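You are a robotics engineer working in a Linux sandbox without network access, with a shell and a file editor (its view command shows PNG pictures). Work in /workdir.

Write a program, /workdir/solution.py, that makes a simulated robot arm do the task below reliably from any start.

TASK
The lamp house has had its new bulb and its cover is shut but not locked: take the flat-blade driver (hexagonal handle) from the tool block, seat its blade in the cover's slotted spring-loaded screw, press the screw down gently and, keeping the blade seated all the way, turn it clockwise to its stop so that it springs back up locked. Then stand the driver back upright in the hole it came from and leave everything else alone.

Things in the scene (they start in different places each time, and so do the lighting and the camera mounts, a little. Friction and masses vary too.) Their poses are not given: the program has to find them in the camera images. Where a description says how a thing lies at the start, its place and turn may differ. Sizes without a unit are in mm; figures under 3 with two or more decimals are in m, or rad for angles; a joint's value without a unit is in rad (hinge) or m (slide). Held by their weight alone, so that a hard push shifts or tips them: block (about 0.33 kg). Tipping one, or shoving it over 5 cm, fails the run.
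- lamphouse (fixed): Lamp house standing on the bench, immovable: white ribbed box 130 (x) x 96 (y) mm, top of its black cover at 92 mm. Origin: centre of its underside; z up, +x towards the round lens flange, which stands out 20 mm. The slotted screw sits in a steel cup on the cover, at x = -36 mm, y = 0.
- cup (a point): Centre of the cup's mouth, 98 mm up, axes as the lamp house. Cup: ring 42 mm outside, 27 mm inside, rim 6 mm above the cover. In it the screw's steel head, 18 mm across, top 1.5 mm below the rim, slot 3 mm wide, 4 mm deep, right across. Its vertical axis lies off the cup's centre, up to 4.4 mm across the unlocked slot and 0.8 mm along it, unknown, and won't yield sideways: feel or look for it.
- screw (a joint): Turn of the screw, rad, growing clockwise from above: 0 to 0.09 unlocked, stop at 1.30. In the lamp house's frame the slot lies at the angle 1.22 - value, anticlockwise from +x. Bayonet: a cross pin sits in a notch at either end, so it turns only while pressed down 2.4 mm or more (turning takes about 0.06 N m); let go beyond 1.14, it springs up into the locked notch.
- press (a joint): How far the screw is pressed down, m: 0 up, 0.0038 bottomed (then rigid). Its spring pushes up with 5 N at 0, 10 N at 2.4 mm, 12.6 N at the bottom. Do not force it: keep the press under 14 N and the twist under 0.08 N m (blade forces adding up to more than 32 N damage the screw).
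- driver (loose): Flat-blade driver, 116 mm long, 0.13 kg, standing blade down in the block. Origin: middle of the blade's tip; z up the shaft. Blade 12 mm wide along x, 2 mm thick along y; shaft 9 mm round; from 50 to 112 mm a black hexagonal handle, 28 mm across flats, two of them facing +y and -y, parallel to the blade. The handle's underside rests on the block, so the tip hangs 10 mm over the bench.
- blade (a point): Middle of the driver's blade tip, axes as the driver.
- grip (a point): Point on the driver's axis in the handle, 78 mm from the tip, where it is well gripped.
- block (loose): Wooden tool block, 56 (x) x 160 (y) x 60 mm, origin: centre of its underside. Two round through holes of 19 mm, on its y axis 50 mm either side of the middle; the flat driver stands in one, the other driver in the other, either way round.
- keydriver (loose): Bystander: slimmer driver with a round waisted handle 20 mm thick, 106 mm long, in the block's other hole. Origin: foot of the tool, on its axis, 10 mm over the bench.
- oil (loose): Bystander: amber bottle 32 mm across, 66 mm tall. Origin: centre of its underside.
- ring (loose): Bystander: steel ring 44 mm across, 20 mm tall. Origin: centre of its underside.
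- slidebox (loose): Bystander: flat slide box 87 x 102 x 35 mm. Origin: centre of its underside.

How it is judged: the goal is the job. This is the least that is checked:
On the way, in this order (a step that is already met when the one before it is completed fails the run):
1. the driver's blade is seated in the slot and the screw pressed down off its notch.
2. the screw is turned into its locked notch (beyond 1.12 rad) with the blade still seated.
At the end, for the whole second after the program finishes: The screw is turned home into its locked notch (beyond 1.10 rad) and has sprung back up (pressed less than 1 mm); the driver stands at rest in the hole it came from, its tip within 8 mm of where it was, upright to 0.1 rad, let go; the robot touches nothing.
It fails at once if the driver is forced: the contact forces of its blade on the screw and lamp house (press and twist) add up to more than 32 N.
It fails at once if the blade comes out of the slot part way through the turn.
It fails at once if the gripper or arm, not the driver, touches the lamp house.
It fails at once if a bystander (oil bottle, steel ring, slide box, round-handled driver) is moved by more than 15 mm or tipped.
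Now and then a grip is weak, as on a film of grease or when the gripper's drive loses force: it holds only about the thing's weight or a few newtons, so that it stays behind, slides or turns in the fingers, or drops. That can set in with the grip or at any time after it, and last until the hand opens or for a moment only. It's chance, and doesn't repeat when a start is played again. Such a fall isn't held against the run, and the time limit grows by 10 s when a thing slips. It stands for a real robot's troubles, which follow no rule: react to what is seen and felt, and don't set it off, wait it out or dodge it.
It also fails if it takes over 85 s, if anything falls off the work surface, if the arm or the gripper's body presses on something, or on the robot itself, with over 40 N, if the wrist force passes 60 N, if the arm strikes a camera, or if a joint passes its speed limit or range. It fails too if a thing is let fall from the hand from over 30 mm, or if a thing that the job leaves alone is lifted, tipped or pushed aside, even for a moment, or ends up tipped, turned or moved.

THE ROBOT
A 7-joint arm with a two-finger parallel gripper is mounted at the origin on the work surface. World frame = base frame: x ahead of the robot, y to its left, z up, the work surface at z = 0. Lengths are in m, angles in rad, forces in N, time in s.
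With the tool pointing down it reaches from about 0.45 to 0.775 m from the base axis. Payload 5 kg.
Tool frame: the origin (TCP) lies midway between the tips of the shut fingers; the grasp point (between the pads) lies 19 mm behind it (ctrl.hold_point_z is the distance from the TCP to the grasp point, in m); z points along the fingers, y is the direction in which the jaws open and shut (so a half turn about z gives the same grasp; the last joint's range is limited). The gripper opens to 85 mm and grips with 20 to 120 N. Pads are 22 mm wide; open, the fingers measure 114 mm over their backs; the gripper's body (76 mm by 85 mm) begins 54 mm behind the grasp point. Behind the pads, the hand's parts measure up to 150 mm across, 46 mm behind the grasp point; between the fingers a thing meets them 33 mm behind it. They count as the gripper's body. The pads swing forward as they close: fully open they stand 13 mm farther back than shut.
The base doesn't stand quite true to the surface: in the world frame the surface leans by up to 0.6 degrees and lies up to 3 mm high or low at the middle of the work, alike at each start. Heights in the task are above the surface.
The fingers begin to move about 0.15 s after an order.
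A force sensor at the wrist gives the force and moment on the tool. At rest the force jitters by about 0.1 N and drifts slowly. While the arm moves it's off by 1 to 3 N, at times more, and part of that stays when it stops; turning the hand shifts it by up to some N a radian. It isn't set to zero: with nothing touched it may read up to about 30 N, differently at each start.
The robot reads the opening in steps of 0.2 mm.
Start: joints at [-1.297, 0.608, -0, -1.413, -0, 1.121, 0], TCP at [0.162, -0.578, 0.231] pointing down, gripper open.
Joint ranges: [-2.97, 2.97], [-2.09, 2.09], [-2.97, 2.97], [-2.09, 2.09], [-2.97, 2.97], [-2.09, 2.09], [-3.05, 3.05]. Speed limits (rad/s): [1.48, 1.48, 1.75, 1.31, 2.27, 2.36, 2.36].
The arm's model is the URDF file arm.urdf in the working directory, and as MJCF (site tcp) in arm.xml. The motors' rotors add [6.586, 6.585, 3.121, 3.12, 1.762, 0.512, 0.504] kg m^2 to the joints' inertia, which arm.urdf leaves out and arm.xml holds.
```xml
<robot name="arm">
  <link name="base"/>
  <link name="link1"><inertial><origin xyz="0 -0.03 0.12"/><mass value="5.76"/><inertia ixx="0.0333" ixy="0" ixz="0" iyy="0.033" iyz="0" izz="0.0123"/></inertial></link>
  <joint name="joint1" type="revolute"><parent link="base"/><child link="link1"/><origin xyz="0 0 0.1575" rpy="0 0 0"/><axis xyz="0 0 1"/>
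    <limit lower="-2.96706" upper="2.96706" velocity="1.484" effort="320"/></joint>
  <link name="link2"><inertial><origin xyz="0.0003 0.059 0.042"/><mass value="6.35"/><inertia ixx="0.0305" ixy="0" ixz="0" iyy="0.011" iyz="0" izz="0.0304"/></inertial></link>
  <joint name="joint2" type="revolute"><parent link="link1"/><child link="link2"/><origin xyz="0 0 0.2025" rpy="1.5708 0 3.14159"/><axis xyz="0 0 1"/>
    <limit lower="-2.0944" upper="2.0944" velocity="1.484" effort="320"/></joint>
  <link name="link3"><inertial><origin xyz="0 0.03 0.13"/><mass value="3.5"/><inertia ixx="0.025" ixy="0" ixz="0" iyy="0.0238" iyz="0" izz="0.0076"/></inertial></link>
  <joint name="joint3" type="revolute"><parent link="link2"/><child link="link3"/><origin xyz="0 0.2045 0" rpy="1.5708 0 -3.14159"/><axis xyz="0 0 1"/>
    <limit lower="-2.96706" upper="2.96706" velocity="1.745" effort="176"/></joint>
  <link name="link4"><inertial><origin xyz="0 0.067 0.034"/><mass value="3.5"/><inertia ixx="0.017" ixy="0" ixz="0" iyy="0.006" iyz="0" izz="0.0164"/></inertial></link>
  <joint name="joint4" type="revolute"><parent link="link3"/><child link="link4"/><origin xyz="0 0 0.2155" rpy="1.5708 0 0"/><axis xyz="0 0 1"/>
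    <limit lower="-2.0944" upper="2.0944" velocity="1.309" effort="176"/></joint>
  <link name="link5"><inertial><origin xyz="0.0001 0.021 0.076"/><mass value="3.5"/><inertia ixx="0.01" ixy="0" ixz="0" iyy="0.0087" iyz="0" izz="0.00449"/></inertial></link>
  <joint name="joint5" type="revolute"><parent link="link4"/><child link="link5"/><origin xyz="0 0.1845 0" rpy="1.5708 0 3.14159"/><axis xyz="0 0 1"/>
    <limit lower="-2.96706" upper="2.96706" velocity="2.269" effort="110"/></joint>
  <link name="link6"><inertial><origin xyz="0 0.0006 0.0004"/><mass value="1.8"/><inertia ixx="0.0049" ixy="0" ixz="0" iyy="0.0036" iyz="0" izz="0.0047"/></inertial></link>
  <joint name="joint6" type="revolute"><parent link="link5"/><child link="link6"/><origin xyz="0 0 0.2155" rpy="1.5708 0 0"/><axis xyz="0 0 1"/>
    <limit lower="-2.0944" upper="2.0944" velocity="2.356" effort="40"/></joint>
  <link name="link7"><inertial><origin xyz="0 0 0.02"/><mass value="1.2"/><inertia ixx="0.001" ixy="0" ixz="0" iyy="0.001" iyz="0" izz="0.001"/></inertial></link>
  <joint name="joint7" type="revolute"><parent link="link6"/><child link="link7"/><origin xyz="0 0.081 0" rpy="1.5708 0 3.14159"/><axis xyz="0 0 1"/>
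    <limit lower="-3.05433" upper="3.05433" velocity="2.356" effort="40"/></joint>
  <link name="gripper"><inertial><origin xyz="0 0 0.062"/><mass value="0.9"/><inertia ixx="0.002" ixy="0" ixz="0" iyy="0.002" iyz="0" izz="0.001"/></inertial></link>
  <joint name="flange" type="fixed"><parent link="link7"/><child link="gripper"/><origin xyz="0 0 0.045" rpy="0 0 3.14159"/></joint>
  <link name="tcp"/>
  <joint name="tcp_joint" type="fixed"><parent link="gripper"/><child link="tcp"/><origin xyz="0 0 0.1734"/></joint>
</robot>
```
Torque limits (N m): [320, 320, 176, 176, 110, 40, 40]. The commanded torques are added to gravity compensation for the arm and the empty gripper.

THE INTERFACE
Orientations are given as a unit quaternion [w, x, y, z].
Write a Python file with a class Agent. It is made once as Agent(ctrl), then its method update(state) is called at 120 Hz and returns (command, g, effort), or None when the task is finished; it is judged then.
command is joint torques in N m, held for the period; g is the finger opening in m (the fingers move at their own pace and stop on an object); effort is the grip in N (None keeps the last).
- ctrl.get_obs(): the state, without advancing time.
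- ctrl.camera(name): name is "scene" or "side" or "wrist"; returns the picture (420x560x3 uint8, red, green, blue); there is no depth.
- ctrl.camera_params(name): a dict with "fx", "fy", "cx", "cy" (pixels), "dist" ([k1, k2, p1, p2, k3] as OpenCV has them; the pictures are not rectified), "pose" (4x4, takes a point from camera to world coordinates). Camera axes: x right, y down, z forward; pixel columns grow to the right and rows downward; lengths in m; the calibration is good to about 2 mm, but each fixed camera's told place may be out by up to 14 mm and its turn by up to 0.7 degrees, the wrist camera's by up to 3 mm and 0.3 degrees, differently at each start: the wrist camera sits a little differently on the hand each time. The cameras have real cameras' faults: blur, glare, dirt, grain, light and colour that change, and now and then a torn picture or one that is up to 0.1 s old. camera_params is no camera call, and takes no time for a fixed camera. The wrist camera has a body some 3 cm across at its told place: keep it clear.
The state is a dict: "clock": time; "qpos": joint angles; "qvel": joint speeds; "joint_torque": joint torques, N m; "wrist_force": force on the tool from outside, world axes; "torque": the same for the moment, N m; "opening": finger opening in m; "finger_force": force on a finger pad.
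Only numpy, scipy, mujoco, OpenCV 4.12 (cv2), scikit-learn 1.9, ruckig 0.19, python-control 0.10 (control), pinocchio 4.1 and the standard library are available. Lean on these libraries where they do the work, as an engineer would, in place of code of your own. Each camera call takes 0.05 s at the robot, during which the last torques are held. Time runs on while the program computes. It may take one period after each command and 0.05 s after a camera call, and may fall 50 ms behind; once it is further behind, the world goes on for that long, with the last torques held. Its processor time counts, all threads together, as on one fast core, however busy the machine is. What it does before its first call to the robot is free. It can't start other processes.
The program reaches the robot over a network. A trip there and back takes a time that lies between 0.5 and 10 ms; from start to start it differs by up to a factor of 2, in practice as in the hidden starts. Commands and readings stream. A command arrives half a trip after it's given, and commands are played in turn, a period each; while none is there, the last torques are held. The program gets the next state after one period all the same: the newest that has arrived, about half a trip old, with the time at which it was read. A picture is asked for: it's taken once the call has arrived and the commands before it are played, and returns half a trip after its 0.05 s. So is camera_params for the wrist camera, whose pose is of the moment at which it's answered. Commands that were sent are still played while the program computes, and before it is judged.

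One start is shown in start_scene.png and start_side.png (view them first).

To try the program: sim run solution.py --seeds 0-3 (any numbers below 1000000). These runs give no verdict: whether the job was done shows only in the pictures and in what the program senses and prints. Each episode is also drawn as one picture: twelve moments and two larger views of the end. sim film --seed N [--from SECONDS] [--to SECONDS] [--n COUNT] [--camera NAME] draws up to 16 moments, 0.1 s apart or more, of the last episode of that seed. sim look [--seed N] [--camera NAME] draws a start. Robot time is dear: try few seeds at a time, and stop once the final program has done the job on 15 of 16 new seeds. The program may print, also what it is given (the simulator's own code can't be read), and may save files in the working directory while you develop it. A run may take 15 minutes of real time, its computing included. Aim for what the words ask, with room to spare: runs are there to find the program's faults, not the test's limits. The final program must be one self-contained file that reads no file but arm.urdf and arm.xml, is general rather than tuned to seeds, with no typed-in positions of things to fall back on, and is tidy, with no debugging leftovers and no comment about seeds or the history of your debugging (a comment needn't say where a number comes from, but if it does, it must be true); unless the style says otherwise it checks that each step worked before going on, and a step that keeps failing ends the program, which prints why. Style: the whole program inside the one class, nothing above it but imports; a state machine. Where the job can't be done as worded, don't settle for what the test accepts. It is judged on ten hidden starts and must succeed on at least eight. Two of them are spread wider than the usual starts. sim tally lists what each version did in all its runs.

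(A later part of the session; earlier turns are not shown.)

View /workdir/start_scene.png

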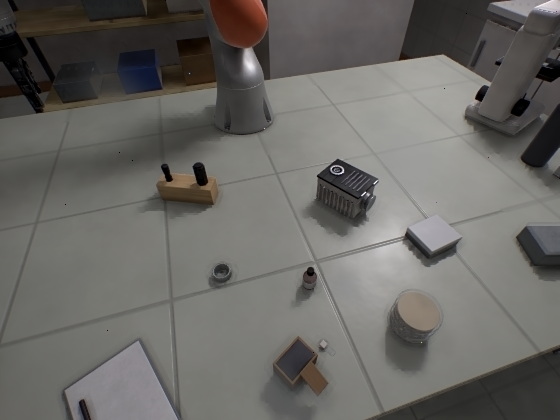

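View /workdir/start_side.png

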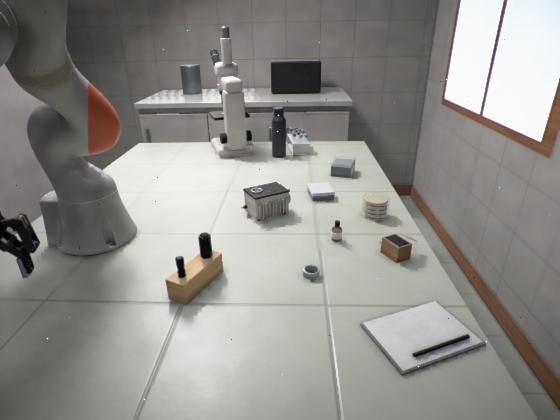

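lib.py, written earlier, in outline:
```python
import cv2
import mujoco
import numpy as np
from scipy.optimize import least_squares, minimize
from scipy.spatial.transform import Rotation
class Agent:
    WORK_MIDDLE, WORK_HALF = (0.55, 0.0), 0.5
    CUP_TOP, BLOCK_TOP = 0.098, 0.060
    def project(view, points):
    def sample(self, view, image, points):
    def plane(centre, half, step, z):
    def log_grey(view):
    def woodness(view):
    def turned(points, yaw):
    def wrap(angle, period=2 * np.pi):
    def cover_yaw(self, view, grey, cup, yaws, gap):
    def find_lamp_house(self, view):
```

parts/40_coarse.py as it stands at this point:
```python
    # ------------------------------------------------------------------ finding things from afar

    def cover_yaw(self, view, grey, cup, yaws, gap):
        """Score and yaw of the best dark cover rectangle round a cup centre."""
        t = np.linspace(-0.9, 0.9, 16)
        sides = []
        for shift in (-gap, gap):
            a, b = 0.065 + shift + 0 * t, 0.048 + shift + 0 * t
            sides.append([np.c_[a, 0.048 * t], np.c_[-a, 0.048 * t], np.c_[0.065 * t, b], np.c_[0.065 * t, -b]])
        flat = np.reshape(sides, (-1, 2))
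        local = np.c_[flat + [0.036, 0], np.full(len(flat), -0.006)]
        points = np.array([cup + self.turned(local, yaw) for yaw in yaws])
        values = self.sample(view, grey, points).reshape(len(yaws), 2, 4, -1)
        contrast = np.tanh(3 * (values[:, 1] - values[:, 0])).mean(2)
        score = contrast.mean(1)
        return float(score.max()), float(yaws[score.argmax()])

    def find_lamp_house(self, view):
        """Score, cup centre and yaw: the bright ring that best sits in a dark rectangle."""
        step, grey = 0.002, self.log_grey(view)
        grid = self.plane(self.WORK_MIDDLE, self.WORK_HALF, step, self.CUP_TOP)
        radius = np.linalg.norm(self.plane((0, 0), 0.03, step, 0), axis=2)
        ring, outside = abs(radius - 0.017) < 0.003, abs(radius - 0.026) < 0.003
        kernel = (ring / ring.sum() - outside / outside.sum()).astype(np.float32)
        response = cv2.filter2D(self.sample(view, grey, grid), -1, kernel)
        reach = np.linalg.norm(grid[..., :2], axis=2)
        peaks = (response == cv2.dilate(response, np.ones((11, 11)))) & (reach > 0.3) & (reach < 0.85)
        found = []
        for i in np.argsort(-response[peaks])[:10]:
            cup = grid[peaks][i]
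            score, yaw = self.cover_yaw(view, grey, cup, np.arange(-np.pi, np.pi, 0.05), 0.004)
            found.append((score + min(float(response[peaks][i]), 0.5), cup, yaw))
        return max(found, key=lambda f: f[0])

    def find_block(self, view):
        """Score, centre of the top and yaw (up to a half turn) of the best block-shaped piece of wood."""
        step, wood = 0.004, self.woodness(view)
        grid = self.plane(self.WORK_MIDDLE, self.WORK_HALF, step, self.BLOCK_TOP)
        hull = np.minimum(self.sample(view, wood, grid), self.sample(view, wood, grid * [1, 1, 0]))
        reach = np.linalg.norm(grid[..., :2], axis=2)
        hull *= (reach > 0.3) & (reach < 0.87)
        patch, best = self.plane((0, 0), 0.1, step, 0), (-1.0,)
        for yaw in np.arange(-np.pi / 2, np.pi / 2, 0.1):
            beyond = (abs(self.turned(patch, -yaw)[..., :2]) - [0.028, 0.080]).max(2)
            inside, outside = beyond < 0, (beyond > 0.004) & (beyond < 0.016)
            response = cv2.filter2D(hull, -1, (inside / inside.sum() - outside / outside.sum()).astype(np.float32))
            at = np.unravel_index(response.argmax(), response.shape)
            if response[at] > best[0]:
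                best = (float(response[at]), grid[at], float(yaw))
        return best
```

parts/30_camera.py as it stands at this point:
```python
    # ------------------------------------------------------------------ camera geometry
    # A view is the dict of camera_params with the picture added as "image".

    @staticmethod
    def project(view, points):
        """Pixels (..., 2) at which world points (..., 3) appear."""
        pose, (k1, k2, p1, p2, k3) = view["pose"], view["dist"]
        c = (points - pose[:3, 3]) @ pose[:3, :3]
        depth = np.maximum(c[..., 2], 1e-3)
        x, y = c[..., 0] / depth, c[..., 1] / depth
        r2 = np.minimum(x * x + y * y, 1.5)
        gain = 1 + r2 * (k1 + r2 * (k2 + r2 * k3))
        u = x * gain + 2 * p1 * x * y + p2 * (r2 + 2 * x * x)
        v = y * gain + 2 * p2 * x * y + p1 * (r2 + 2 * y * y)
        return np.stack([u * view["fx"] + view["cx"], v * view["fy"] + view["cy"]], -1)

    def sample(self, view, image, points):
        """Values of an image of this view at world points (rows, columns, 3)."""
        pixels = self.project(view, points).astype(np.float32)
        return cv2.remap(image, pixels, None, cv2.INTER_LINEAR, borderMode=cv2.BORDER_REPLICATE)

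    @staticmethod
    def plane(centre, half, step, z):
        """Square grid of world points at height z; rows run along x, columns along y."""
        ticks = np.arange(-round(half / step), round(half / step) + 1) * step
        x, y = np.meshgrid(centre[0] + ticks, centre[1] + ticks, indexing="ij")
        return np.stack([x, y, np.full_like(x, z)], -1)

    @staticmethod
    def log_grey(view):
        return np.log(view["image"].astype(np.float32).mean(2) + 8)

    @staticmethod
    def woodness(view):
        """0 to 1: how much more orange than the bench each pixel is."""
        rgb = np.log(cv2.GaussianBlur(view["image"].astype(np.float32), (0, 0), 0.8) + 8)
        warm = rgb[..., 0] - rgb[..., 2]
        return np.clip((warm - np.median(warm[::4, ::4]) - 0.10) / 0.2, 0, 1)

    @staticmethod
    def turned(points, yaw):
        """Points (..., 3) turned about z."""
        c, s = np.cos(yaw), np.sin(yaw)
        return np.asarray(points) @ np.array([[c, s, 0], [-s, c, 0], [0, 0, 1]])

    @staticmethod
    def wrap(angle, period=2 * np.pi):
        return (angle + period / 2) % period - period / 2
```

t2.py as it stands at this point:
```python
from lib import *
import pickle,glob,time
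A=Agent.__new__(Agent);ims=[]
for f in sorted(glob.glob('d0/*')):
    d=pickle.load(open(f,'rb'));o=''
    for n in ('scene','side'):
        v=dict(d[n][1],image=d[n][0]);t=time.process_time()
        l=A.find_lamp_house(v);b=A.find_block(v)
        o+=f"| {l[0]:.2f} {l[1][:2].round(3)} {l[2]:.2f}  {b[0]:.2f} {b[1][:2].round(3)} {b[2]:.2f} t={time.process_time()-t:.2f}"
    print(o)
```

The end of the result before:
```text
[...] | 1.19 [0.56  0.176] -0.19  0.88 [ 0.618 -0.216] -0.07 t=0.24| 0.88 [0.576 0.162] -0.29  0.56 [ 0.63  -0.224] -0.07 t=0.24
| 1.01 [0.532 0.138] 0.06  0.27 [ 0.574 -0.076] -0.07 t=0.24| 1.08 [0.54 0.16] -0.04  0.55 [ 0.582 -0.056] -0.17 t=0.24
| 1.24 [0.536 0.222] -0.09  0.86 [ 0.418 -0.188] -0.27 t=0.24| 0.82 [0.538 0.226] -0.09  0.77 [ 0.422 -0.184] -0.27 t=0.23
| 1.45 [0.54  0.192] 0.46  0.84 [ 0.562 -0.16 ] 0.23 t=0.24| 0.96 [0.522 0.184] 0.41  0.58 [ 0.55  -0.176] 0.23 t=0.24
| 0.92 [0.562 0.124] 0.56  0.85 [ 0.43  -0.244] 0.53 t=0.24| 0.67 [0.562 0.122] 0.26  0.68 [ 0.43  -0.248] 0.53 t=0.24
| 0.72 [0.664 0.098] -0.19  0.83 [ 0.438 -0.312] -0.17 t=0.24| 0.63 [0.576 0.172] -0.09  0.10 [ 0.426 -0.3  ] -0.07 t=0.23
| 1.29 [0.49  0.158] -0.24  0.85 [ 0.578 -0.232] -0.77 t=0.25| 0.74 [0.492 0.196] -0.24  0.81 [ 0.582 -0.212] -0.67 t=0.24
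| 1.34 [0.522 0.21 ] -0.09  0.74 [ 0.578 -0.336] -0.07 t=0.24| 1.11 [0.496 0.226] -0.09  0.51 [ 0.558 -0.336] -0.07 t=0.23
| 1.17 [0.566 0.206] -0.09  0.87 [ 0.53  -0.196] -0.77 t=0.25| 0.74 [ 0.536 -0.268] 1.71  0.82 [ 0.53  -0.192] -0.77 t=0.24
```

```bash
cd /workdir; cat > t3.py <<'E'
from lib import *
import pickle,glob,time
self=Agent.__new__(Agent);ims=[]
for k in (4,10,6):
    d=pickle.load(open(sorted(glob.glob('d0/*'))[k],'rb'));n='scene'
    view=dict(d[n][1],image=d[n][0])
    step, grey = 0.002, self.log_grey(view)
    grid = self.plane(self.WORK_MIDDLE, self.WORK_HALF, step, self.CUP_TOP)
    radius = np.linalg.norm(self.plane((0, 0), 0.03, step, 0), axis=2)
    ring, outside = abs(radius - 0.017) < 0.003, abs(radius - 0.026) < 0.003
    kernel = (ring / ring.sum() - outside / outside.sum()).astype(np.float32)
    response = cv2.filter2D(self.sample(view, grey, grid), -1, kernel)
    reach = np.linalg.norm(grid[..., :2], axis=2)
    peaks = (response == cv2.dilate(response, np.ones((11, 11)))) & (reach > 0.3) & (reach < 0.85)
    for i in np.argsort(-response[peaks])[:10]:
        cup = grid[peaks][i]
        print(k,cup,response[peaks][i],self.cover_yaw(view, grey, cup, np.arange(-np.pi, np.pi, 0.05), 0.004))
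    ims.append(cv2.resize(self.sample(view,view['image'],self.plane((0.6,0.17),0.13,0.0005,0.092)),None,fx=1,fy=1))
cv2.imwrite('m.png',np.hstack(ims)[...,::-1])
E
python t3.py
```

View /workdir/m.png

```text
4 [0.61  0.184 0.098] 0.8787197 (0.21141254901885986, -0.49159265358980253)
4 [ 0.592 -0.254  0.098] 0.4707986 (0.3120475709438324, 0.40840734641019427)
4 [ 0.536 -0.326  0.098] 0.46652848 (0.1864241063594818, -1.6415926535897984)
4 [0.762 0.292 0.098] 0.40983787 (0.31487616896629333, -3.0915926535897933)
4 [ 0.524 -0.276  0.098] 0.4009692 (0.22535419464111328, 1.8584073464101891)
4 [ 0.562 -0.26   0.098] 0.33915368 (0.37126821279525757, 0.008407346410195693)
4 [ 0.598 -0.19   0.098] 0.33462295 (0.14034385979175568, -0.5915926535898022)
4 [ 0.58  -0.19   0.098] 0.31428164 (0.2604421079158783, -0.5415926535898024)
4 [0.752 0.212 0.098] 0.29422408 (0.09490460157394409, 3.1084073464101847)
4 [0.702 0.152 0.098] 0.28728998 (0.1799127459526062, -2.1415926535897967)
10 [0.578 0.144 0.098] 0.67817956 (0.12019873410463333, -0.5415926535898024)
10 [ 0.474 -0.286  0.098] 0.4403685 (0.27804839611053467, -1.741592653589798)
10 [0.664 0.098 0.098] 0.3648528 (0.35769519209861755, -0.1915926535898036)
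10 [ 0.454 -0.236  0.098] 0.33995253 (0.13358314335346222, 1.8084073464101893)
10 [ 0.456 -0.29   0.098] 0.3278811 (0.21375606954097748, -1.2415926535897999)
10 [0.77  0.286 0.098] 0.323533 (0.2699021100997925, -2.9915926535897936)
10 [ 0.488 -0.32   0.098] 0.3082459 (0.26717934012413025, -0.34159265358980306)
10 [ 0.428 -0.396  0.098] 0.30559033 (0.1820228099822998, 0.10840734641019534)
10 [ 0.46  -0.386  0.098] 0.29338327 (0.27486515045166016, -2.7915926535897944)
10 [ 0.446 -0.324  0.098] 0.2657022 (0.18204495310783386, -2.891592653589794)
6 [0.532 0.138 0.098] 0.77787554 (0.5108397603034973, 0.058407346410195515)
6 [0.804 0.222 0.098] 0.31027165 (0.20934897661209106, 1.4084073464101907)
6 [ 0.618 -0.066  0.098] 0.2908312 (0.1819600909948349, -0.04159265358980413)
6 [ 0.614 -0.102  0.098] 0.26685044 (0.2369907796382904, 1.6584073464101898)
6 [ 0.584 -0.1    0.098] 0.25197718 (0.248822420835495, 1.358407346410191)
6 [ 0.576 -0.06   0.098] 0.2500083 (0.2944532334804535, -0.14159265358980377)
6 [0.592 0.006 0.098] 0.23631732 (0.16327285766601562, -0.29159265358980324)
6 [ 0.58  -0.154  0.098] 0.23508196 (0.2107662558555603, 0.008407346410195693)
6 [0.546 0.206 0.098] 0.22289053 (0.2259676605463028, -1.5415926535897988)
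6 [0.61  0.212 0.098] 0.22007646 (0.1609732210636139, -1.791592653589798)
```

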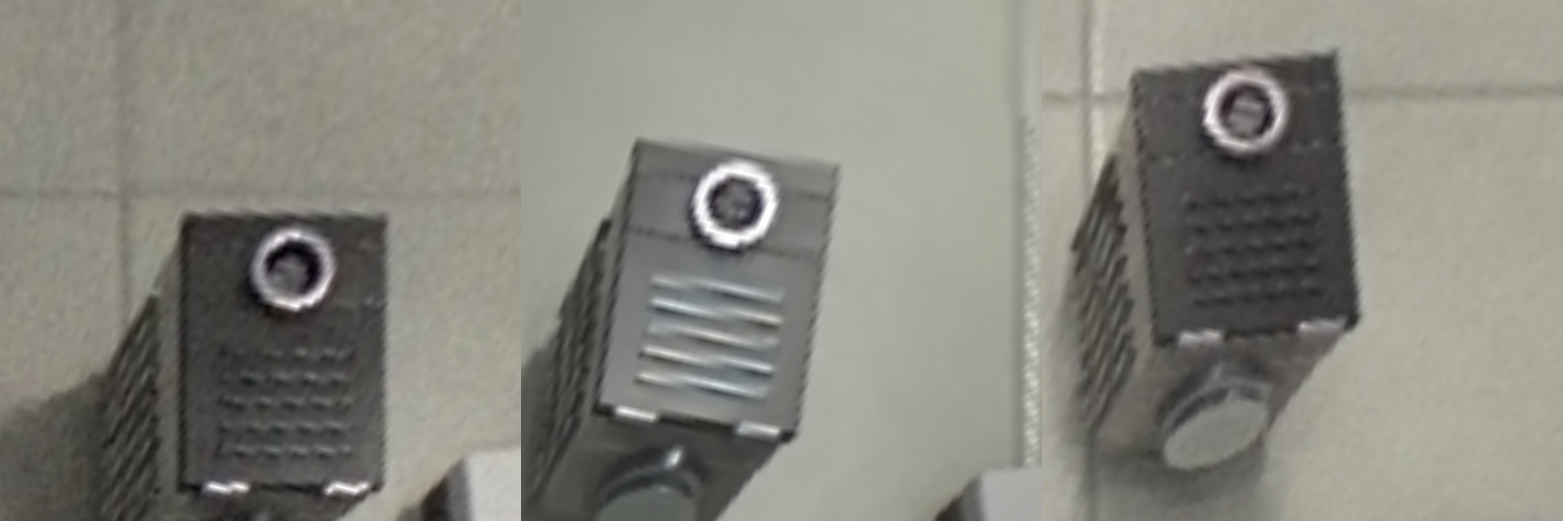

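```bash
cd /workdir; python - <<'E'
s=open('parts/40_coarse.py').read()
s=s.replace("a, b = 0.065 + shift + 0 * t, 0.048 + shift + 0 * t","a, b = 0.067 + shift + 0 * t, 0.050 + shift + 0 * t")
s=s.replace("0.05), 0.004)","0.05), 0.005)")
s=s.replace("""            found.append((score + min(float(response[peaks][i]), 0.5), cup, yaw))
        return max(found, key=lambda f: f[0])""","""            inner, rim, outer = self.sample(view, grey, cup + np.multiply.outer([0.010, 0.017, 0.026], self.spokes(24)))
            found.append((score + 2 * float(np.clip(rim - np.maximum(inner, outer), -0.5, 0.5).mean()), cup, yaw))
        return sorted(found, key=lambda f: -f[0])""")
open('parts/40_coarse.py','w').write(s)
s=open('parts/30_camera.py').read()
s=s.replace('''    @staticmethod
    def log_grey''','''    @staticmethod
    def spokes(count):
        """Level unit vectors evenly spread round a circle."""
        angles = np.arange(count) * 2 * np.pi / count
        return np.c_[np.cos(angles), np.sin(angles), np.zeros(count)]

    @staticmethod
    def log_grey''')
open('parts/30_camera.py','w').write(s)
E
cat parts/*.py > lib.py; sed -i 's/l=A.find_lamp_house(v);/L=A.find_lamp_house(v);l=L[0];/; s/| {l\[0\]:.2f}/| {l[0]:.2f} ({L[1][0]:.2f})/' t2.py; python t2.py
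```

```text
| 1.51 (0.26) [0.55  0.188] 0.56  0.81 [ 0.614 -0.316] -0.17 t=0.24| 0.83 (0.32) [0.546 0.174] 0.56  0.53 [ 0.606 -0.332] -0.17 t=0.24
| 1.60 (0.36) [0.532 0.15 ] -0.29  0.83 [ 0.534 -0.064] 0.73 t=0.23| 0.61 (0.46) [0.546 0.14 ] -0.44  0.85 [ 0.546 -0.068] 0.63 t=0.24
| 1.62 (0.23) [0.5   0.116] 0.26  0.85 [ 0.514 -0.256] -0.17 t=0.23| 0.86 (0.24) [0.508 0.098] 0.21  0.76 [ 0.522 -0.26 ] -0.17 t=0.23
| 1.46 (0.28) [0.504 0.152] -0.19  0.87 [ 0.502 -0.164] -0.27 t=0.22| 0.64 (0.28) [0.522 0.16 ] -0.29  0.83 [ 0.518 -0.164] -0.27 t=0.23
| 1.47 (0.43) [0.61  0.184] -0.04  0.82 [ 0.546 -0.264] -0.67 t=0.23| 0.54 (0.28) [0.602 0.214] -0.24  0.22 [ 0.542 -0.252] -0.67 t=0.23
| 1.50 (0.36) [0.56  0.176] -0.19  0.88 [ 0.618 -0.216] -0.07 t=0.23| 0.85 (0.16) [0.576 0.162] -0.29  0.56 [ 0.63  -0.224] -0.07 t=0.23
| 1.78 (0.26) [0.532 0.138] 0.11  0.27 [ 0.574 -0.076] -0.07 t=0.23| 0.94 (0.25) [0.54 0.16] 0.01  0.55 [ 0.582 -0.056] -0.17 t=0.23
| 1.68 (0.23) [0.536 0.222] -0.09  0.86 [ 0.418 -0.188] -0.27 t=0.23| 0.44 (0.28) [0.538 0.226] -0.14  0.77 [ 0.422 -0.184] -0.27 t=0.23
| 1.82 (0.39) [0.54  0.192] 0.46  0.84 [ 0.562 -0.16 ] 0.23 t=0.24| 1.04 (0.27) [0.522 0.184] 0.41  0.58 [ 0.55  -0.176] 0.23 t=0.23
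| 1.58 (0.27) [0.562 0.124] 0.41  0.85 [ 0.43  -0.244] 0.53 t=0.22| 0.87 (0.27) [0.562 0.122] 0.41  0.68 [ 0.43  -0.248] 0.53 t=0.23
| 1.28 (0.43) [0.578 0.144] -0.49  0.83 [ 0.438 -0.312] -0.17 t=0.23| 0.58 (0.27) [0.576 0.172] -0.24  0.10 [ 0.426 -0.3  ] -0.07 t=0.22
| 1.59 (0.34) [0.49  0.158] -0.24  0.85 [ 0.578 -0.232] -0.77 t=0.22| 0.63 (0.28) [0.492 0.196] -0.34  0.81 [ 0.582 -0.212] -0.67 t=0.23
| 1.48 (0.29) [0.522 0.21 ] -0.09  0.74 [ 0.578 -0.336] -0.07 t=0.23| 0.80 (0.21) [0.496 0.226] -0.14  0.51 [ 0.558 -0.336] -0.07 t=0.23
| 1.73 (0.32) [0.566 0.206] -0.04  0.87 [ 0.53  -0.196] -0.77 t=0.23| 0.84 (0.33) [0.566 0.224] 0.01  0.82 [ 0.53  -0.192] -0.77 t=0.23
```

```bash
cd /workdir; cat > parts/20_motion.py <<'E'
    # ------------------------------------------------------------------ arm

    def tool_pose(self, q):
        """TCP position and rotation at joint angles q; leaves self.data ready for Jacobians."""
        self.data.qpos[:] = q
        mujoco.mj_kinematics(self.model, self.data)
        mujoco.mj_comPos(self.model, self.data)
        return self.data.site_xpos[0].copy(), self.data.site_xmat[0].reshape(3, 3).copy()

    def solve_ik(self, q, pos, rot, rounds):
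        """Newton steps from q towards a tool pose, with joint 3 left where it is."""
        q, jac, free = q.copy(), np.zeros((6, 7)), [0, 1, 3, 4, 5, 6]
        for _ in range(rounds):
            p, r = self.tool_pose(q)
            mujoco.mj_jacSite(self.model, self.data, jac[:3], jac[3:], 0)
            error = np.r_[pos - p, cv2.Rodrigues(rot @ r.T)[0].ravel()]
            j = jac[:, free]
            q[free] += np.clip(np.linalg.solve(j.T @ j + 1e-5 * np.eye(6), j.T @ error), -0.3, 0.3)
        return np.clip(q, self.model.jnt_range[:, 0] + 0.02, self.model.jnt_range[:, 1] - 0.02)

    def tool_rotation(self, yaw):
        """The tool pointing down with its x axis at this heading."""
        c, s = np.cos(yaw), np.sin(yaw)
        return np.array([[c, s, 0], [s, -c, 0], [0, 0, -1]])

    def servo(self):
        """Computed-torque PID that follows the goal pose (self.pos, self.yaw)."""
        q_ref = self.solve_ik(self.q_ref, self.pos, self.tool_rotation(self.yaw), 2)
        v_ref = (q_ref - self.q_ref) / self.DT
        a_ref = (v_ref - self.v_ref) / self.DT
        error, v_error = self.q_ref - self.q, self.v_ref - self.state["qvel"]
        self.q_ref, self.v_ref = q_ref, v_ref
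        self.data.qpos[:], self.data.qvel[:] = self.q, v_ref
        mujoco.mj_forward(self.model, self.data)
        inertia = np.zeros((7, 7))
        mujoco.mj_fullM(self.model, inertia, self.data.qM)
        w = self.BANDWIDTH
        self.integral = np.clip(self.integral + inertia @ error * 0.2 * w ** 3 * self.DT, -self.I_LIMIT, self.I_LIMIT)
        torque = inertia @ (a_ref + w * w * error + 1.7 * w * v_error) + self.data.qfrc_bias + self.integral
        return np.clip(torque, -self.TORQUE_LIMIT, self.TORQUE_LIMIT)

    def wait(self, seconds):
        for _ in range(round(seconds / self.DT)):
            yield

    def move(self, pos, yaw=None, speed=0.35, settle=0.0):
        """Minimum-jerk move of the goal pose, swinging round the base."""
        def polar(p, heading):
            return np.array([np.hypot(p[0], p[1]), np.arctan2(p[1], p[0]), p[2], heading])
        start, end = polar(self.pos, self.yaw), polar(pos, self.yaw if yaw is None else yaw)
        span = end - start
        length = np.linalg.norm(span[:3] * [1, start[0], 1])
        seconds = max(length / speed, np.sqrt(length / speed) * 0.9, abs(span[3] - span[1]) / 0.95,
                      np.sqrt(abs(span[3])) * 0.7, 0.15)
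        for t in np.linspace(0, 1, int(seconds / self.DT) + 2)[1:]:
            r, bearing, z, self.yaw = start + span * t ** 3 * (10 - 15 * t + 6 * t * t)
            self.pos = np.array([r * np.cos(bearing), r * np.sin(bearing), z])
            yield
        yield from self.wait(settle)

E
cat > explore_tail.py <<'E'
    DT=1/120; BANDWIDTH=20.0
    I_LIMIT=np.array([12,12,8,8,4,3,2.]); TORQUE_LIMIT=np.array([320,320,176,176,110,40,40])*0.8
    def __init__(self, ctrl):
        self.ctrl=ctrl
        self.model=mujoco.MjModel.from_xml_path('arm.xml');self.model.opt.gravity[:]=0;self.data=mujoco.MjData(self.model)
        self.machine=self.run();self.log=[];self.views=[];self.opening=0.085;self.effort=None;self.integral=np.zeros(7)
    def update(self,state):
        self.state=state;self.q=np.array(state['qpos'])
        try: next(self.machine)
        except StopIteration:
            import pickle,time
            pickle.dump((self.log,self.views),open('/workdir/d1/%d.pkl'%(time.time()*1000),'wb'));return None
        tau=self.servo();self.log.append(dict(state,q_ref=self.q_ref,pos=self.pos,yaw=self.yaw,tau=tau,integ=self.integral))
        return tau,self.opening,self.effort
    def snap(self,n):
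        im=self.ctrl.camera(n);v=dict(self.ctrl.camera_params(n),image=im,q=self.q,t=self.state['clock'],name=n);self.views.append(v);return v
    def aim(self,p,yaw,d):
        R=self.tool_rotation(yaw)
        yield from self.move(p-R@(self.eye[:3,3]+d*self.eye[:3,2]),yaw,settle=0.35)
        self.snap('wrist');yield
    def run(self):
        self.pos,r=self.tool_pose(self.q);self.yaw=np.arctan2(r[1,0],r[0,0]);self.q_ref=self.q.copy();self.v_ref=np.zeros(7)
        T=np.eye(4);T[:3,:3]=r;T[:3,3]=self.pos
        self.eye=np.linalg.inv(T)@self.ctrl.camera_params('wrist')['pose']
        v=self.snap('scene');self.snap('side')
        _,cup,ly=self.find_lamp_house(v)[0];_,b,by=self.find_block(v)
        yield
        b=b+[0,0,.03]
        yield from self.aim(b,by,0.3)
        for s in(-1,1):
            yield from self.aim(b+self.turned([0,s*.05,0.03],by),by,0.19)
        yield from self.move(self.pos+[0,0,0.05])
        yield from self.aim(cup,ly,0.3)
        for a in(1.2,0,-1.9):
            yield from self.aim(cup,ly+a,0.18)
        yield from self.wait(1)
        yield from self.move(self.pos+[0,0,0.02],speed=0.01,settle=1)
E
mkdir -p d1; cat parts/*.py explore_tail.py > explore.py; sim run explore.py --seeds 0-2
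```

```text
seed 0: stopped at 0.10 s: the program stopped with an error, or used up its computing time (0.1 s)
  peaks (forces smoothed over 0.04 s; joint_speed as a share of its limit): {'wrist_N': 0.03, 'joint_speed': 0.0}
  printed:
    Traceback (most recent call last):
      File "/workdir/explore.py", line 190, in update
        tau=self.servo();self.log.append(dict(state,q_ref=self.q_ref,pos=self.pos,yaw=self.yaw,tau=tau,integ=self.integral))
      File "/workdir/explore.py", line 46, in servo
        mujoco.mj_fullM(self.model, inertia, self.data.qM)
        ~~~~~~~~~~~~~~~^^^^^^^^^^^^^^^^^^^^^^^^^^^^^^^^^^^
    TypeError: mj_fullM(): incompatible function arguments. The following argument types are supported:
        1. (m: mujoco._structs.MjModel, d: mujoco._structs.MjData, dst: typing.Annotated[numpy.typing.NDArray[numpy.float64], "[m, n]", "flags.writeable", "flags.c_contiguous"]) -> None
    
    Invoked with: <mujoco._structs.MjModel object at 0x7f9bd07256f0>, array([[0., 0., 0., 0., 0., 0., 0.],
           [0., 0., 0., 0., 0., 0., 0.],
           [0., 0., 0., 0., 0., 0., 0.],
           [0., 0., 0., 0., 0., 0., 0.],
           [0., 0., 0., 0., 0., 0., 0.],
           [0., 0., 0., 0., 0., 0., 0.],
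           [0., 0., 0., 0., 0., 0., 0.]]), array([ 9.33004448e+00,  1.01813300e+01,  1.26029921e-02,  4.17077879e+00,
            4.95919367e-02,  1.56228561e+00,  4.17554740e+00, -4.21210719e-03,
           -1.13309876e+00,  1.16650289e-02,  1.80920773e+00, -1.88564126e-02,
            1.29229571e-01,  2.36375808e-02,  1.52187211e-01,  5.63751448e-01,
           -3.43672658e-07, -1.02488151e-01,  1.94596456e-06,  1.96419485e-03,
            2.61352123e-06,  5.06000000e-01, -7.34641020e-09,  8.70334077e-04,
           -3.30502614e-08, -1.64225524e-03,  7.66924522e-08, -1.99999914e-03])
seed 1: stopped at 0.11 s: the program stopped with an error, or used up its computing time (0.11 s)
  peaks (forces smoothed over 0.04 s; joint_speed as a share of its limit): {'wrist_N': 0.03, 'joint_speed': 0.0}
  printed:
    Traceback (most recent call last):
      File "/workdir/explore.py", line 190, in update
        tau=self.servo();self.log.append(dict(state,q_ref=self.q_ref,pos=self.pos,yaw=self.yaw,tau=tau,integ=self.integral))
      File "/workdir/explore.py", line 46, in servo
        mujoco.mj_fullM(self.model, inertia, self.data.qM)
        ~~~~~~~~~~~~~~~^^^^^^^^^^^^^^^^^^^^^^^^^^^^^^^^^^^
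    TypeError: mj_fullM(): incompatible function arguments. The following argument types are supported:
        1. (m: mujoco._structs.MjModel, d: mujoco._structs.MjData, dst: typing.Annotated[numpy.typing.NDArray[numpy.float64], "[m, n]", "flags.writeable", "flags.c_contiguous"]) -> None
    
    Invoked with: <mujoco._structs.MjModel object at 0x7f46563c4ef0>, array([[0., 0., 0., 0., 0., 0., 0.],
           [0., 0., 0., 0., 0., 0., 0.],
           [0., 0., 0., 0., 0., 0., 0.],
           [0., 0., 0., 0., 0., 0., 0.],
           [0., 0., 0., 0., 0., 0., 0.],
           [0., 0., 0., 0., 0., 0., 0.],
           [0., 0., 0., 0., 0., 0., 0.]]), array([ 9.33003863e+00,  1.01812893e+01,  1.26094306e-02,  4.17077220e+00,
            4.96118027e-02,  1.56227489e+00,  4.17554073e+00, -4.21184095e-03,
           -1.13307508e+00,  1.16761367e-02,  1.80920889e+00, -1.88559954e-02,
            1.29230152e-01,  2.36380960e-02,  1.52186939e-01,  5.63751448e-01,
           -3.43662569e-07, -1.02484818e-01,  2.28914454e-06,  1.95780844e-03,
            3.01054926e-06,  5.06000000e-01, -7.34641021e-09,  8.70276901e-04,
           -3.91566703e-08, -1.64230512e-03,  6.36889491e-08, -1.99999903e-03])
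seed 2: stopped at 0.11 s: the program stopped with an error, or used up its computing time (0.11 s)
  peaks (forces smoothed over 0.04 s; joint_speed as a share of its limit): {'wrist_N': 0.03, 'joint_speed': 0.0}
  printed:
    Traceback (most recent call last):
      File "/workdir/explore.py", line 190, in update
        tau=self.servo();self.log.append(dict(state,q_ref=self.q_ref,pos=self.pos,yaw=self.yaw,tau=tau,integ=self.integral))
      File "/workdir/explore.py", line 46, in servo
        mujoco.mj_fullM(self.model, inertia, self.data.qM)
        ~~~~~~~~~~~~~~~^^^^^^^^^^^^^^^^^^^^^^^^^^^^^^^^^^^
    TypeError: mj_fullM(): incompatible function arguments. The following argument types are supported:
        1. (m: mujoco._structs.MjModel, d: mujoco._structs.MjData, dst: typing.Annotated[numpy.typing.NDArray[numpy.float64], "[m, n]", "flags.writeable", "flags.c_contiguous"]) -> None
    
    Invoked with: <mujoco._structs.MjModel object at 0x7f6a343c8130>, array([[0., 0., 0., 0., 0., 0., 0.],
           [0., 0., 0., 0., 0., 0., 0.],
           [0., 0., 0., 0., 0., 0., 0.],
           [0., 0., 0., 0., 0., 0., 0.],
           [0., 0., 0., 0., 0., 0., 0.],
           [0., 0., 0., 0., 0., 0., 0.],
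           [0., 0., 0., 0., 0., 0., 0.]]), array([ 9.33005434e+00,  1.01813129e+01,  1.26064284e-02,  4.17076919e+00,
            4.96038767e-02,  1.56227767e+00,  4.17553871e+00, -4.21193400e-03,
           -1.13308590e+00,  1.16719920e-02,  1.80920924e+00, -1.88576024e-02,
            1.29230490e-01,  2.36396316e-02,  1.52187981e-01,  5.63751448e-01,
           -3.43659509e-07, -1.02483807e-01,  9.67146651e-07,  1.95688127e-03,
            1.41699840e-06,  5.06000000e-01, -7.34641021e-09,  8.70259559e-04,
           -1.56387275e-08, -1.64230376e-03,  4.89834373e-08, -1.99999903e-03])
3 run
```

```bash
cd /workdir; sed -i 's/mujoco.mj_fullM(self.model, inertia, self.data.qM)/mujoco.mj_fullM(self.model, self.data, inertia)/' parts/20_motion.py; cat parts/*.py explore_tail.py > explore.py; sim run explore.py --seeds 0-2
cat > t4.py <<'E'
import pickle,glob,numpy as np,cv2,sys
rows=[]
for k,f in enumerate(sorted(glob.glob('d1/*'))):
    log,V=pickle.load(open(f,'rb'))
    W=[v['image'] for v in V if v['name']=='wrist']
    cv2.imwrite(f'm{k}.png',np.vstack([np.hstack(W[:3]),np.hstack(W[3:6])])[...,::-1])
E
python t4.py; python -c "import matplotlib; print('mpl')"
```

```text
seed 0: ran (17.97 s, 0.28 s of it while the program computed)
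  peaks (forces smoothed over 0.04 s; joint_speed as a share of its limit): {'wrist_N': 5.63, 'joint_speed': 0.75}
seed 1: ran (17.51 s, 0.29 s of it while the program computed)
  peaks (forces smoothed over 0.04 s; joint_speed as a share of its limit): {'wrist_N': 5.94, 'joint_speed': 0.75}
seed 2: ran (16.98 s, 0.29 s of it while the program computed)
  peaks (forces smoothed over 0.04 s; joint_speed as a share of its limit): {'wrist_N': 5.97, 'joint_speed': 0.81}
seed 0 drawn, picture: /workdir/pics/film_20_0.png
seed 1 drawn, picture: /workdir/pics/film_20_1.png
seed 2 drawn, picture: /workdir/pics/film_20_2.png
3 run
mpl
```

View /workdir/m0.png

View /workdir/m1.png

View /workdir/m2.png

```bash
cd /workdir; cat > pl.py <<'E'
import pickle,glob,numpy as np,sys,mujoco,matplotlib;matplotlib.use('Agg');import matplotlib.pyplot as P
m=mujoco.MjModel.from_xml_path('arm.xml');D=mujoco.MjData(m)
def fk(q):
    D.qpos[:]=q;mujoco.mj_kinematics(m,D);T=np.eye(4);T[:3,:3]=D.site_xmat[0].reshape(3,3);T[:3,3]=D.site_xpos[0];return T
if __name__=='__main__':
    log,V=pickle.load(open(sorted(glob.glob('d1/*'))[int(sys.argv[1])],'rb'))
    g=lambda k:np.array([l[k] for l in log]);t=g('clock')
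    p=np.array([fk(q)[:3,3] for q in g('qpos')])
    f,a=P.subplots(7,1,figsize=(16,15),sharex=True)
    a[0].plot(t,(p-g('pos'))*1e3);a[0].set_ylim(-2,2);a[1].plot(t,g('wrist_force')-g('wrist_force')[0]);a[2].plot(t,g('torque'));a[3].plot(t,g('integ'));a[4].plot(t,g('tau'));a[4].set_ylim(-8,8);a[5].plot(t,g('yaw'));a[6].plot(t,(g('qpos')-g('q_ref'))*1e3);a[6].set_ylim(-4,4)
    for x in a:x.grid()
    P.tight_layout();P.savefig('p.png',dpi=90)
    for v in V:
        if v['name']=='wrist':print((np.linalg.inv(fk(v['q']))@v['pose'])[:3].round(4).ravel())
    for k in('qpos','qvel','wrist_force','torque'):print(k,g(k)[-60:].std(0))
E
python pl.py 0
```

View /workdir/p.png

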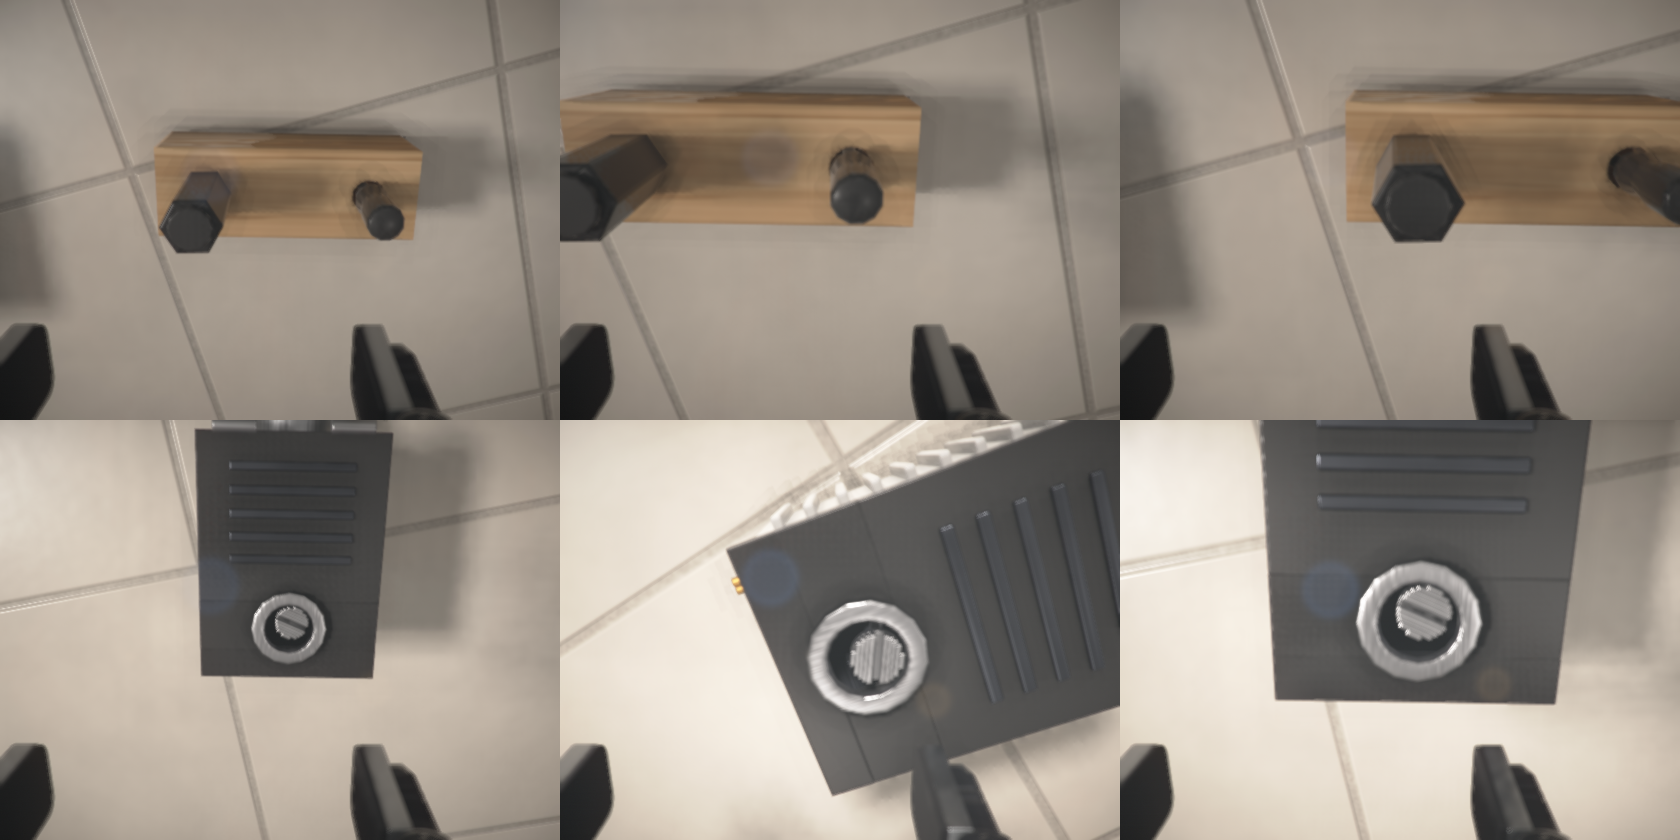

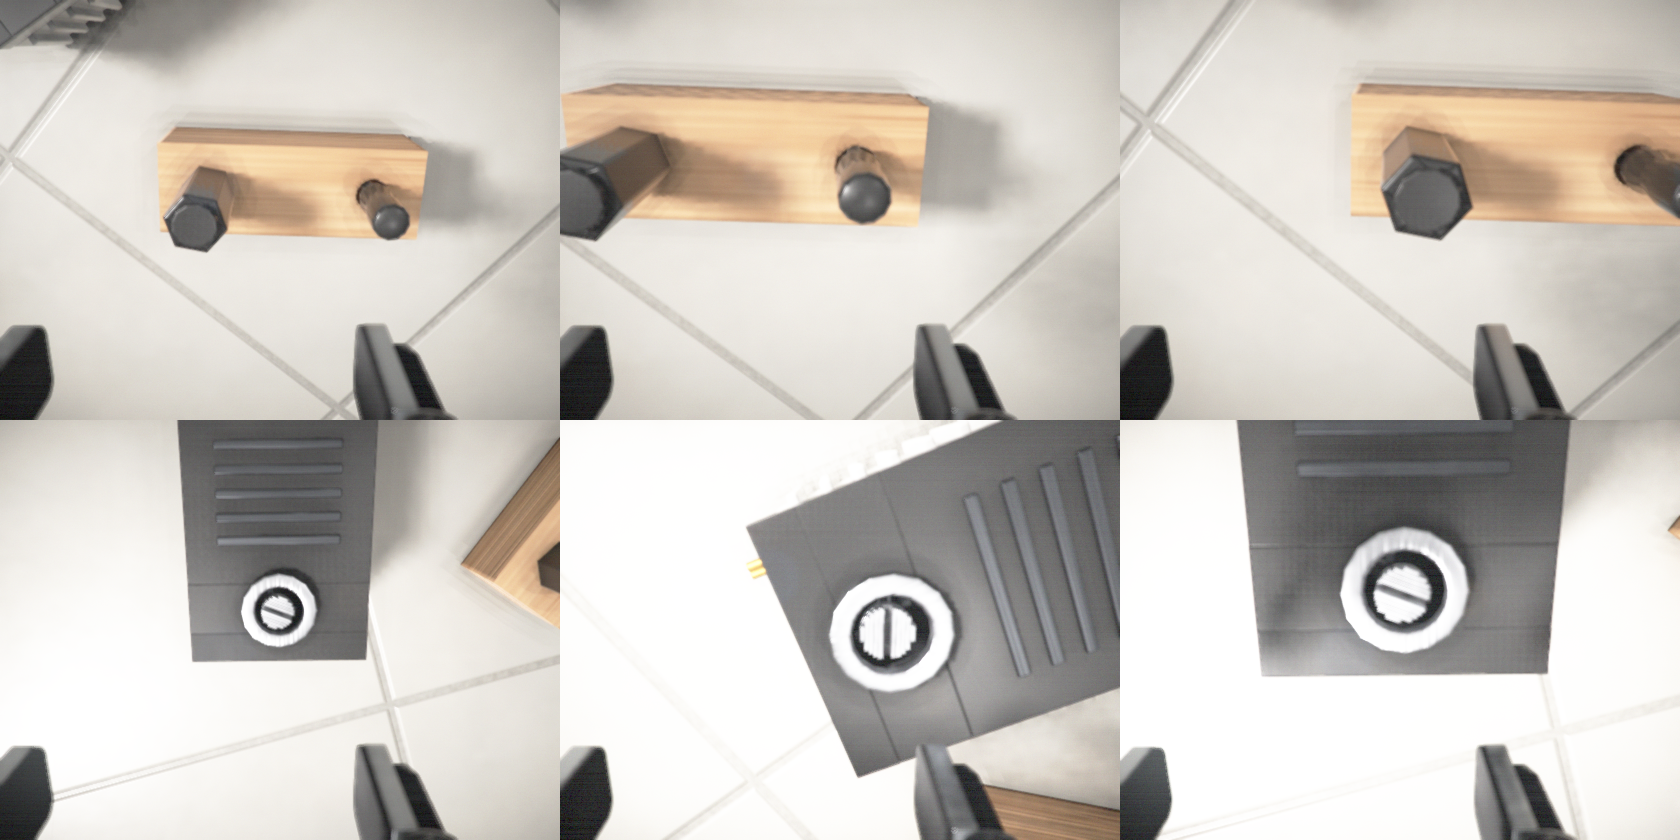

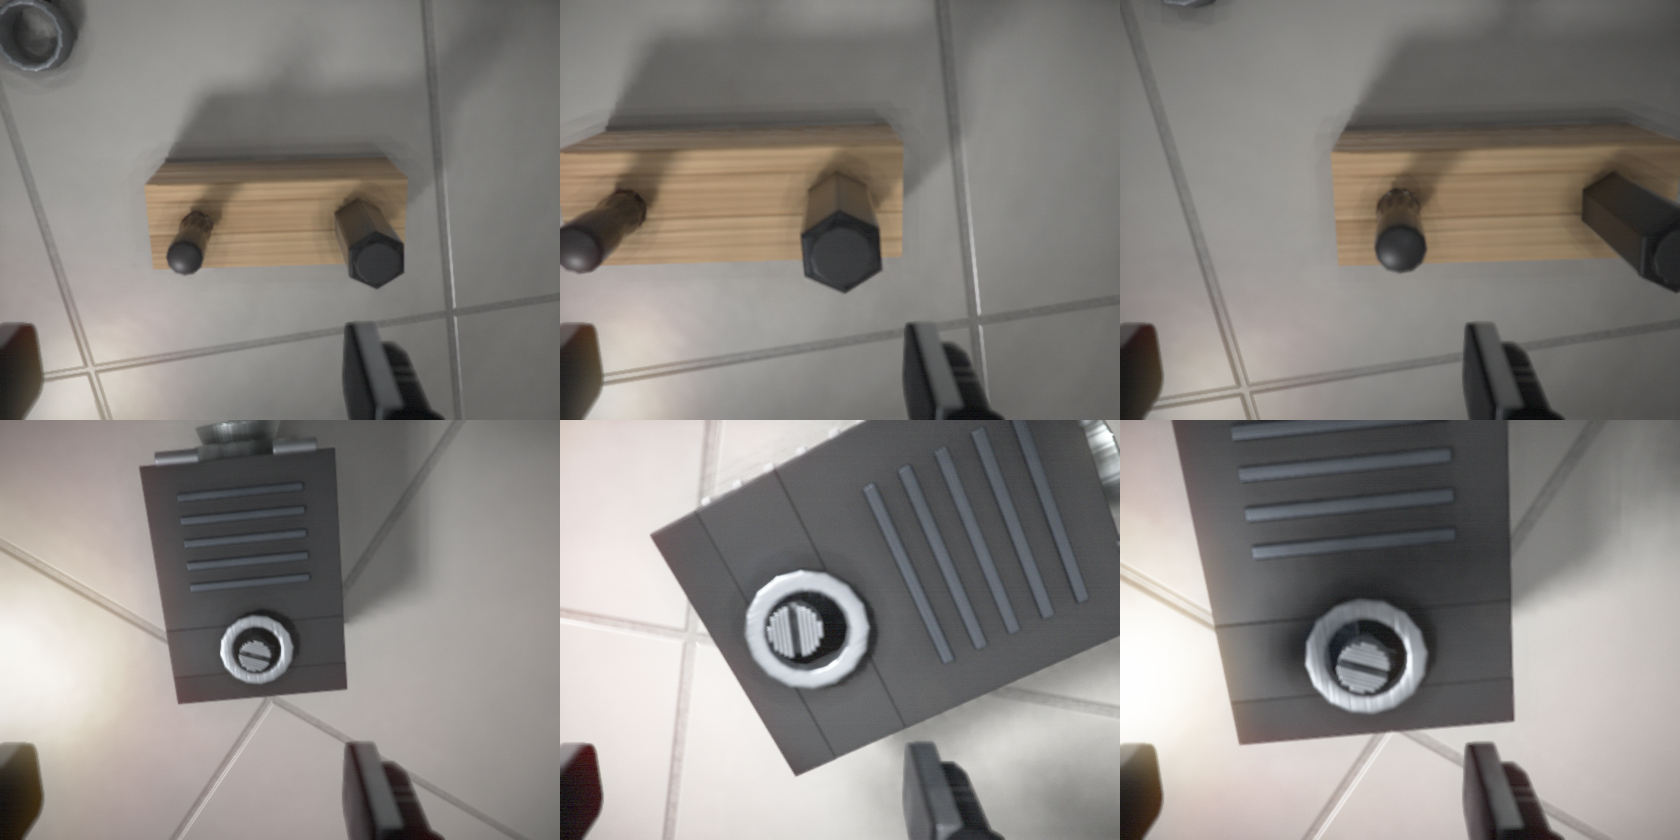

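```text
[-2.000e-04 -9.485e-01 -3.168e-01  8.080e-02  1.000e+00 -5.000e-04
  8.000e-04  2.060e-02 -9.000e-04 -3.168e-01  9.485e-01 -1.427e-01]
[-0.000e+00 -9.484e-01 -3.170e-01  8.070e-02  1.000e+00 -3.000e-04
  8.000e-04  2.050e-02 -8.000e-04 -3.170e-01  9.484e-01 -1.427e-01]
[-2.000e-04 -9.485e-01 -3.167e-01  8.080e-02  1.000e+00 -5.000e-04
  7.000e-04  2.060e-02 -9.000e-04 -3.167e-01  9.485e-01 -1.428e-01]
[-4.000e-04 -9.485e-01 -3.166e-01  8.080e-02  1.000e+00 -6.000e-04
  6.000e-04  2.060e-02 -8.000e-04 -3.166e-01  9.485e-01 -1.428e-01]
[-3.000e-04 -9.485e-01 -3.169e-01  8.070e-02  1.000e+00 -5.000e-04
  6.000e-04  2.050e-02 -7.000e-04 -3.169e-01  9.485e-01 -1.427e-01]
[-5.000e-04 -9.485e-01 -3.169e-01  8.080e-02  1.000e+00 -8.000e-04
  7.000e-04  2.070e-02 -9.000e-04 -3.169e-01  9.485e-01 -1.427e-01]
[-3.000e-04 -9.485e-01 -3.166e-01  8.080e-02  1.000e+00 -6.000e-04
  8.000e-04  2.070e-02 -1.000e-03 -3.166e-01  9.485e-01 -1.427e-01]
qpos [2.10283188e-05 3.18360234e-05 3.52750637e-05 2.90943199e-05
 4.36313871e-05 3.47941133e-05 1.40450055e-05]
qvel [0.0015424  0.00139742 0.00137944 0.00135753 0.00145293 0.0013639
 0.00118728]
wrist_force [0.11592709 0.15592124 0.12758384]
torque [0.00942472 0.00786925 0.00597434]
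```

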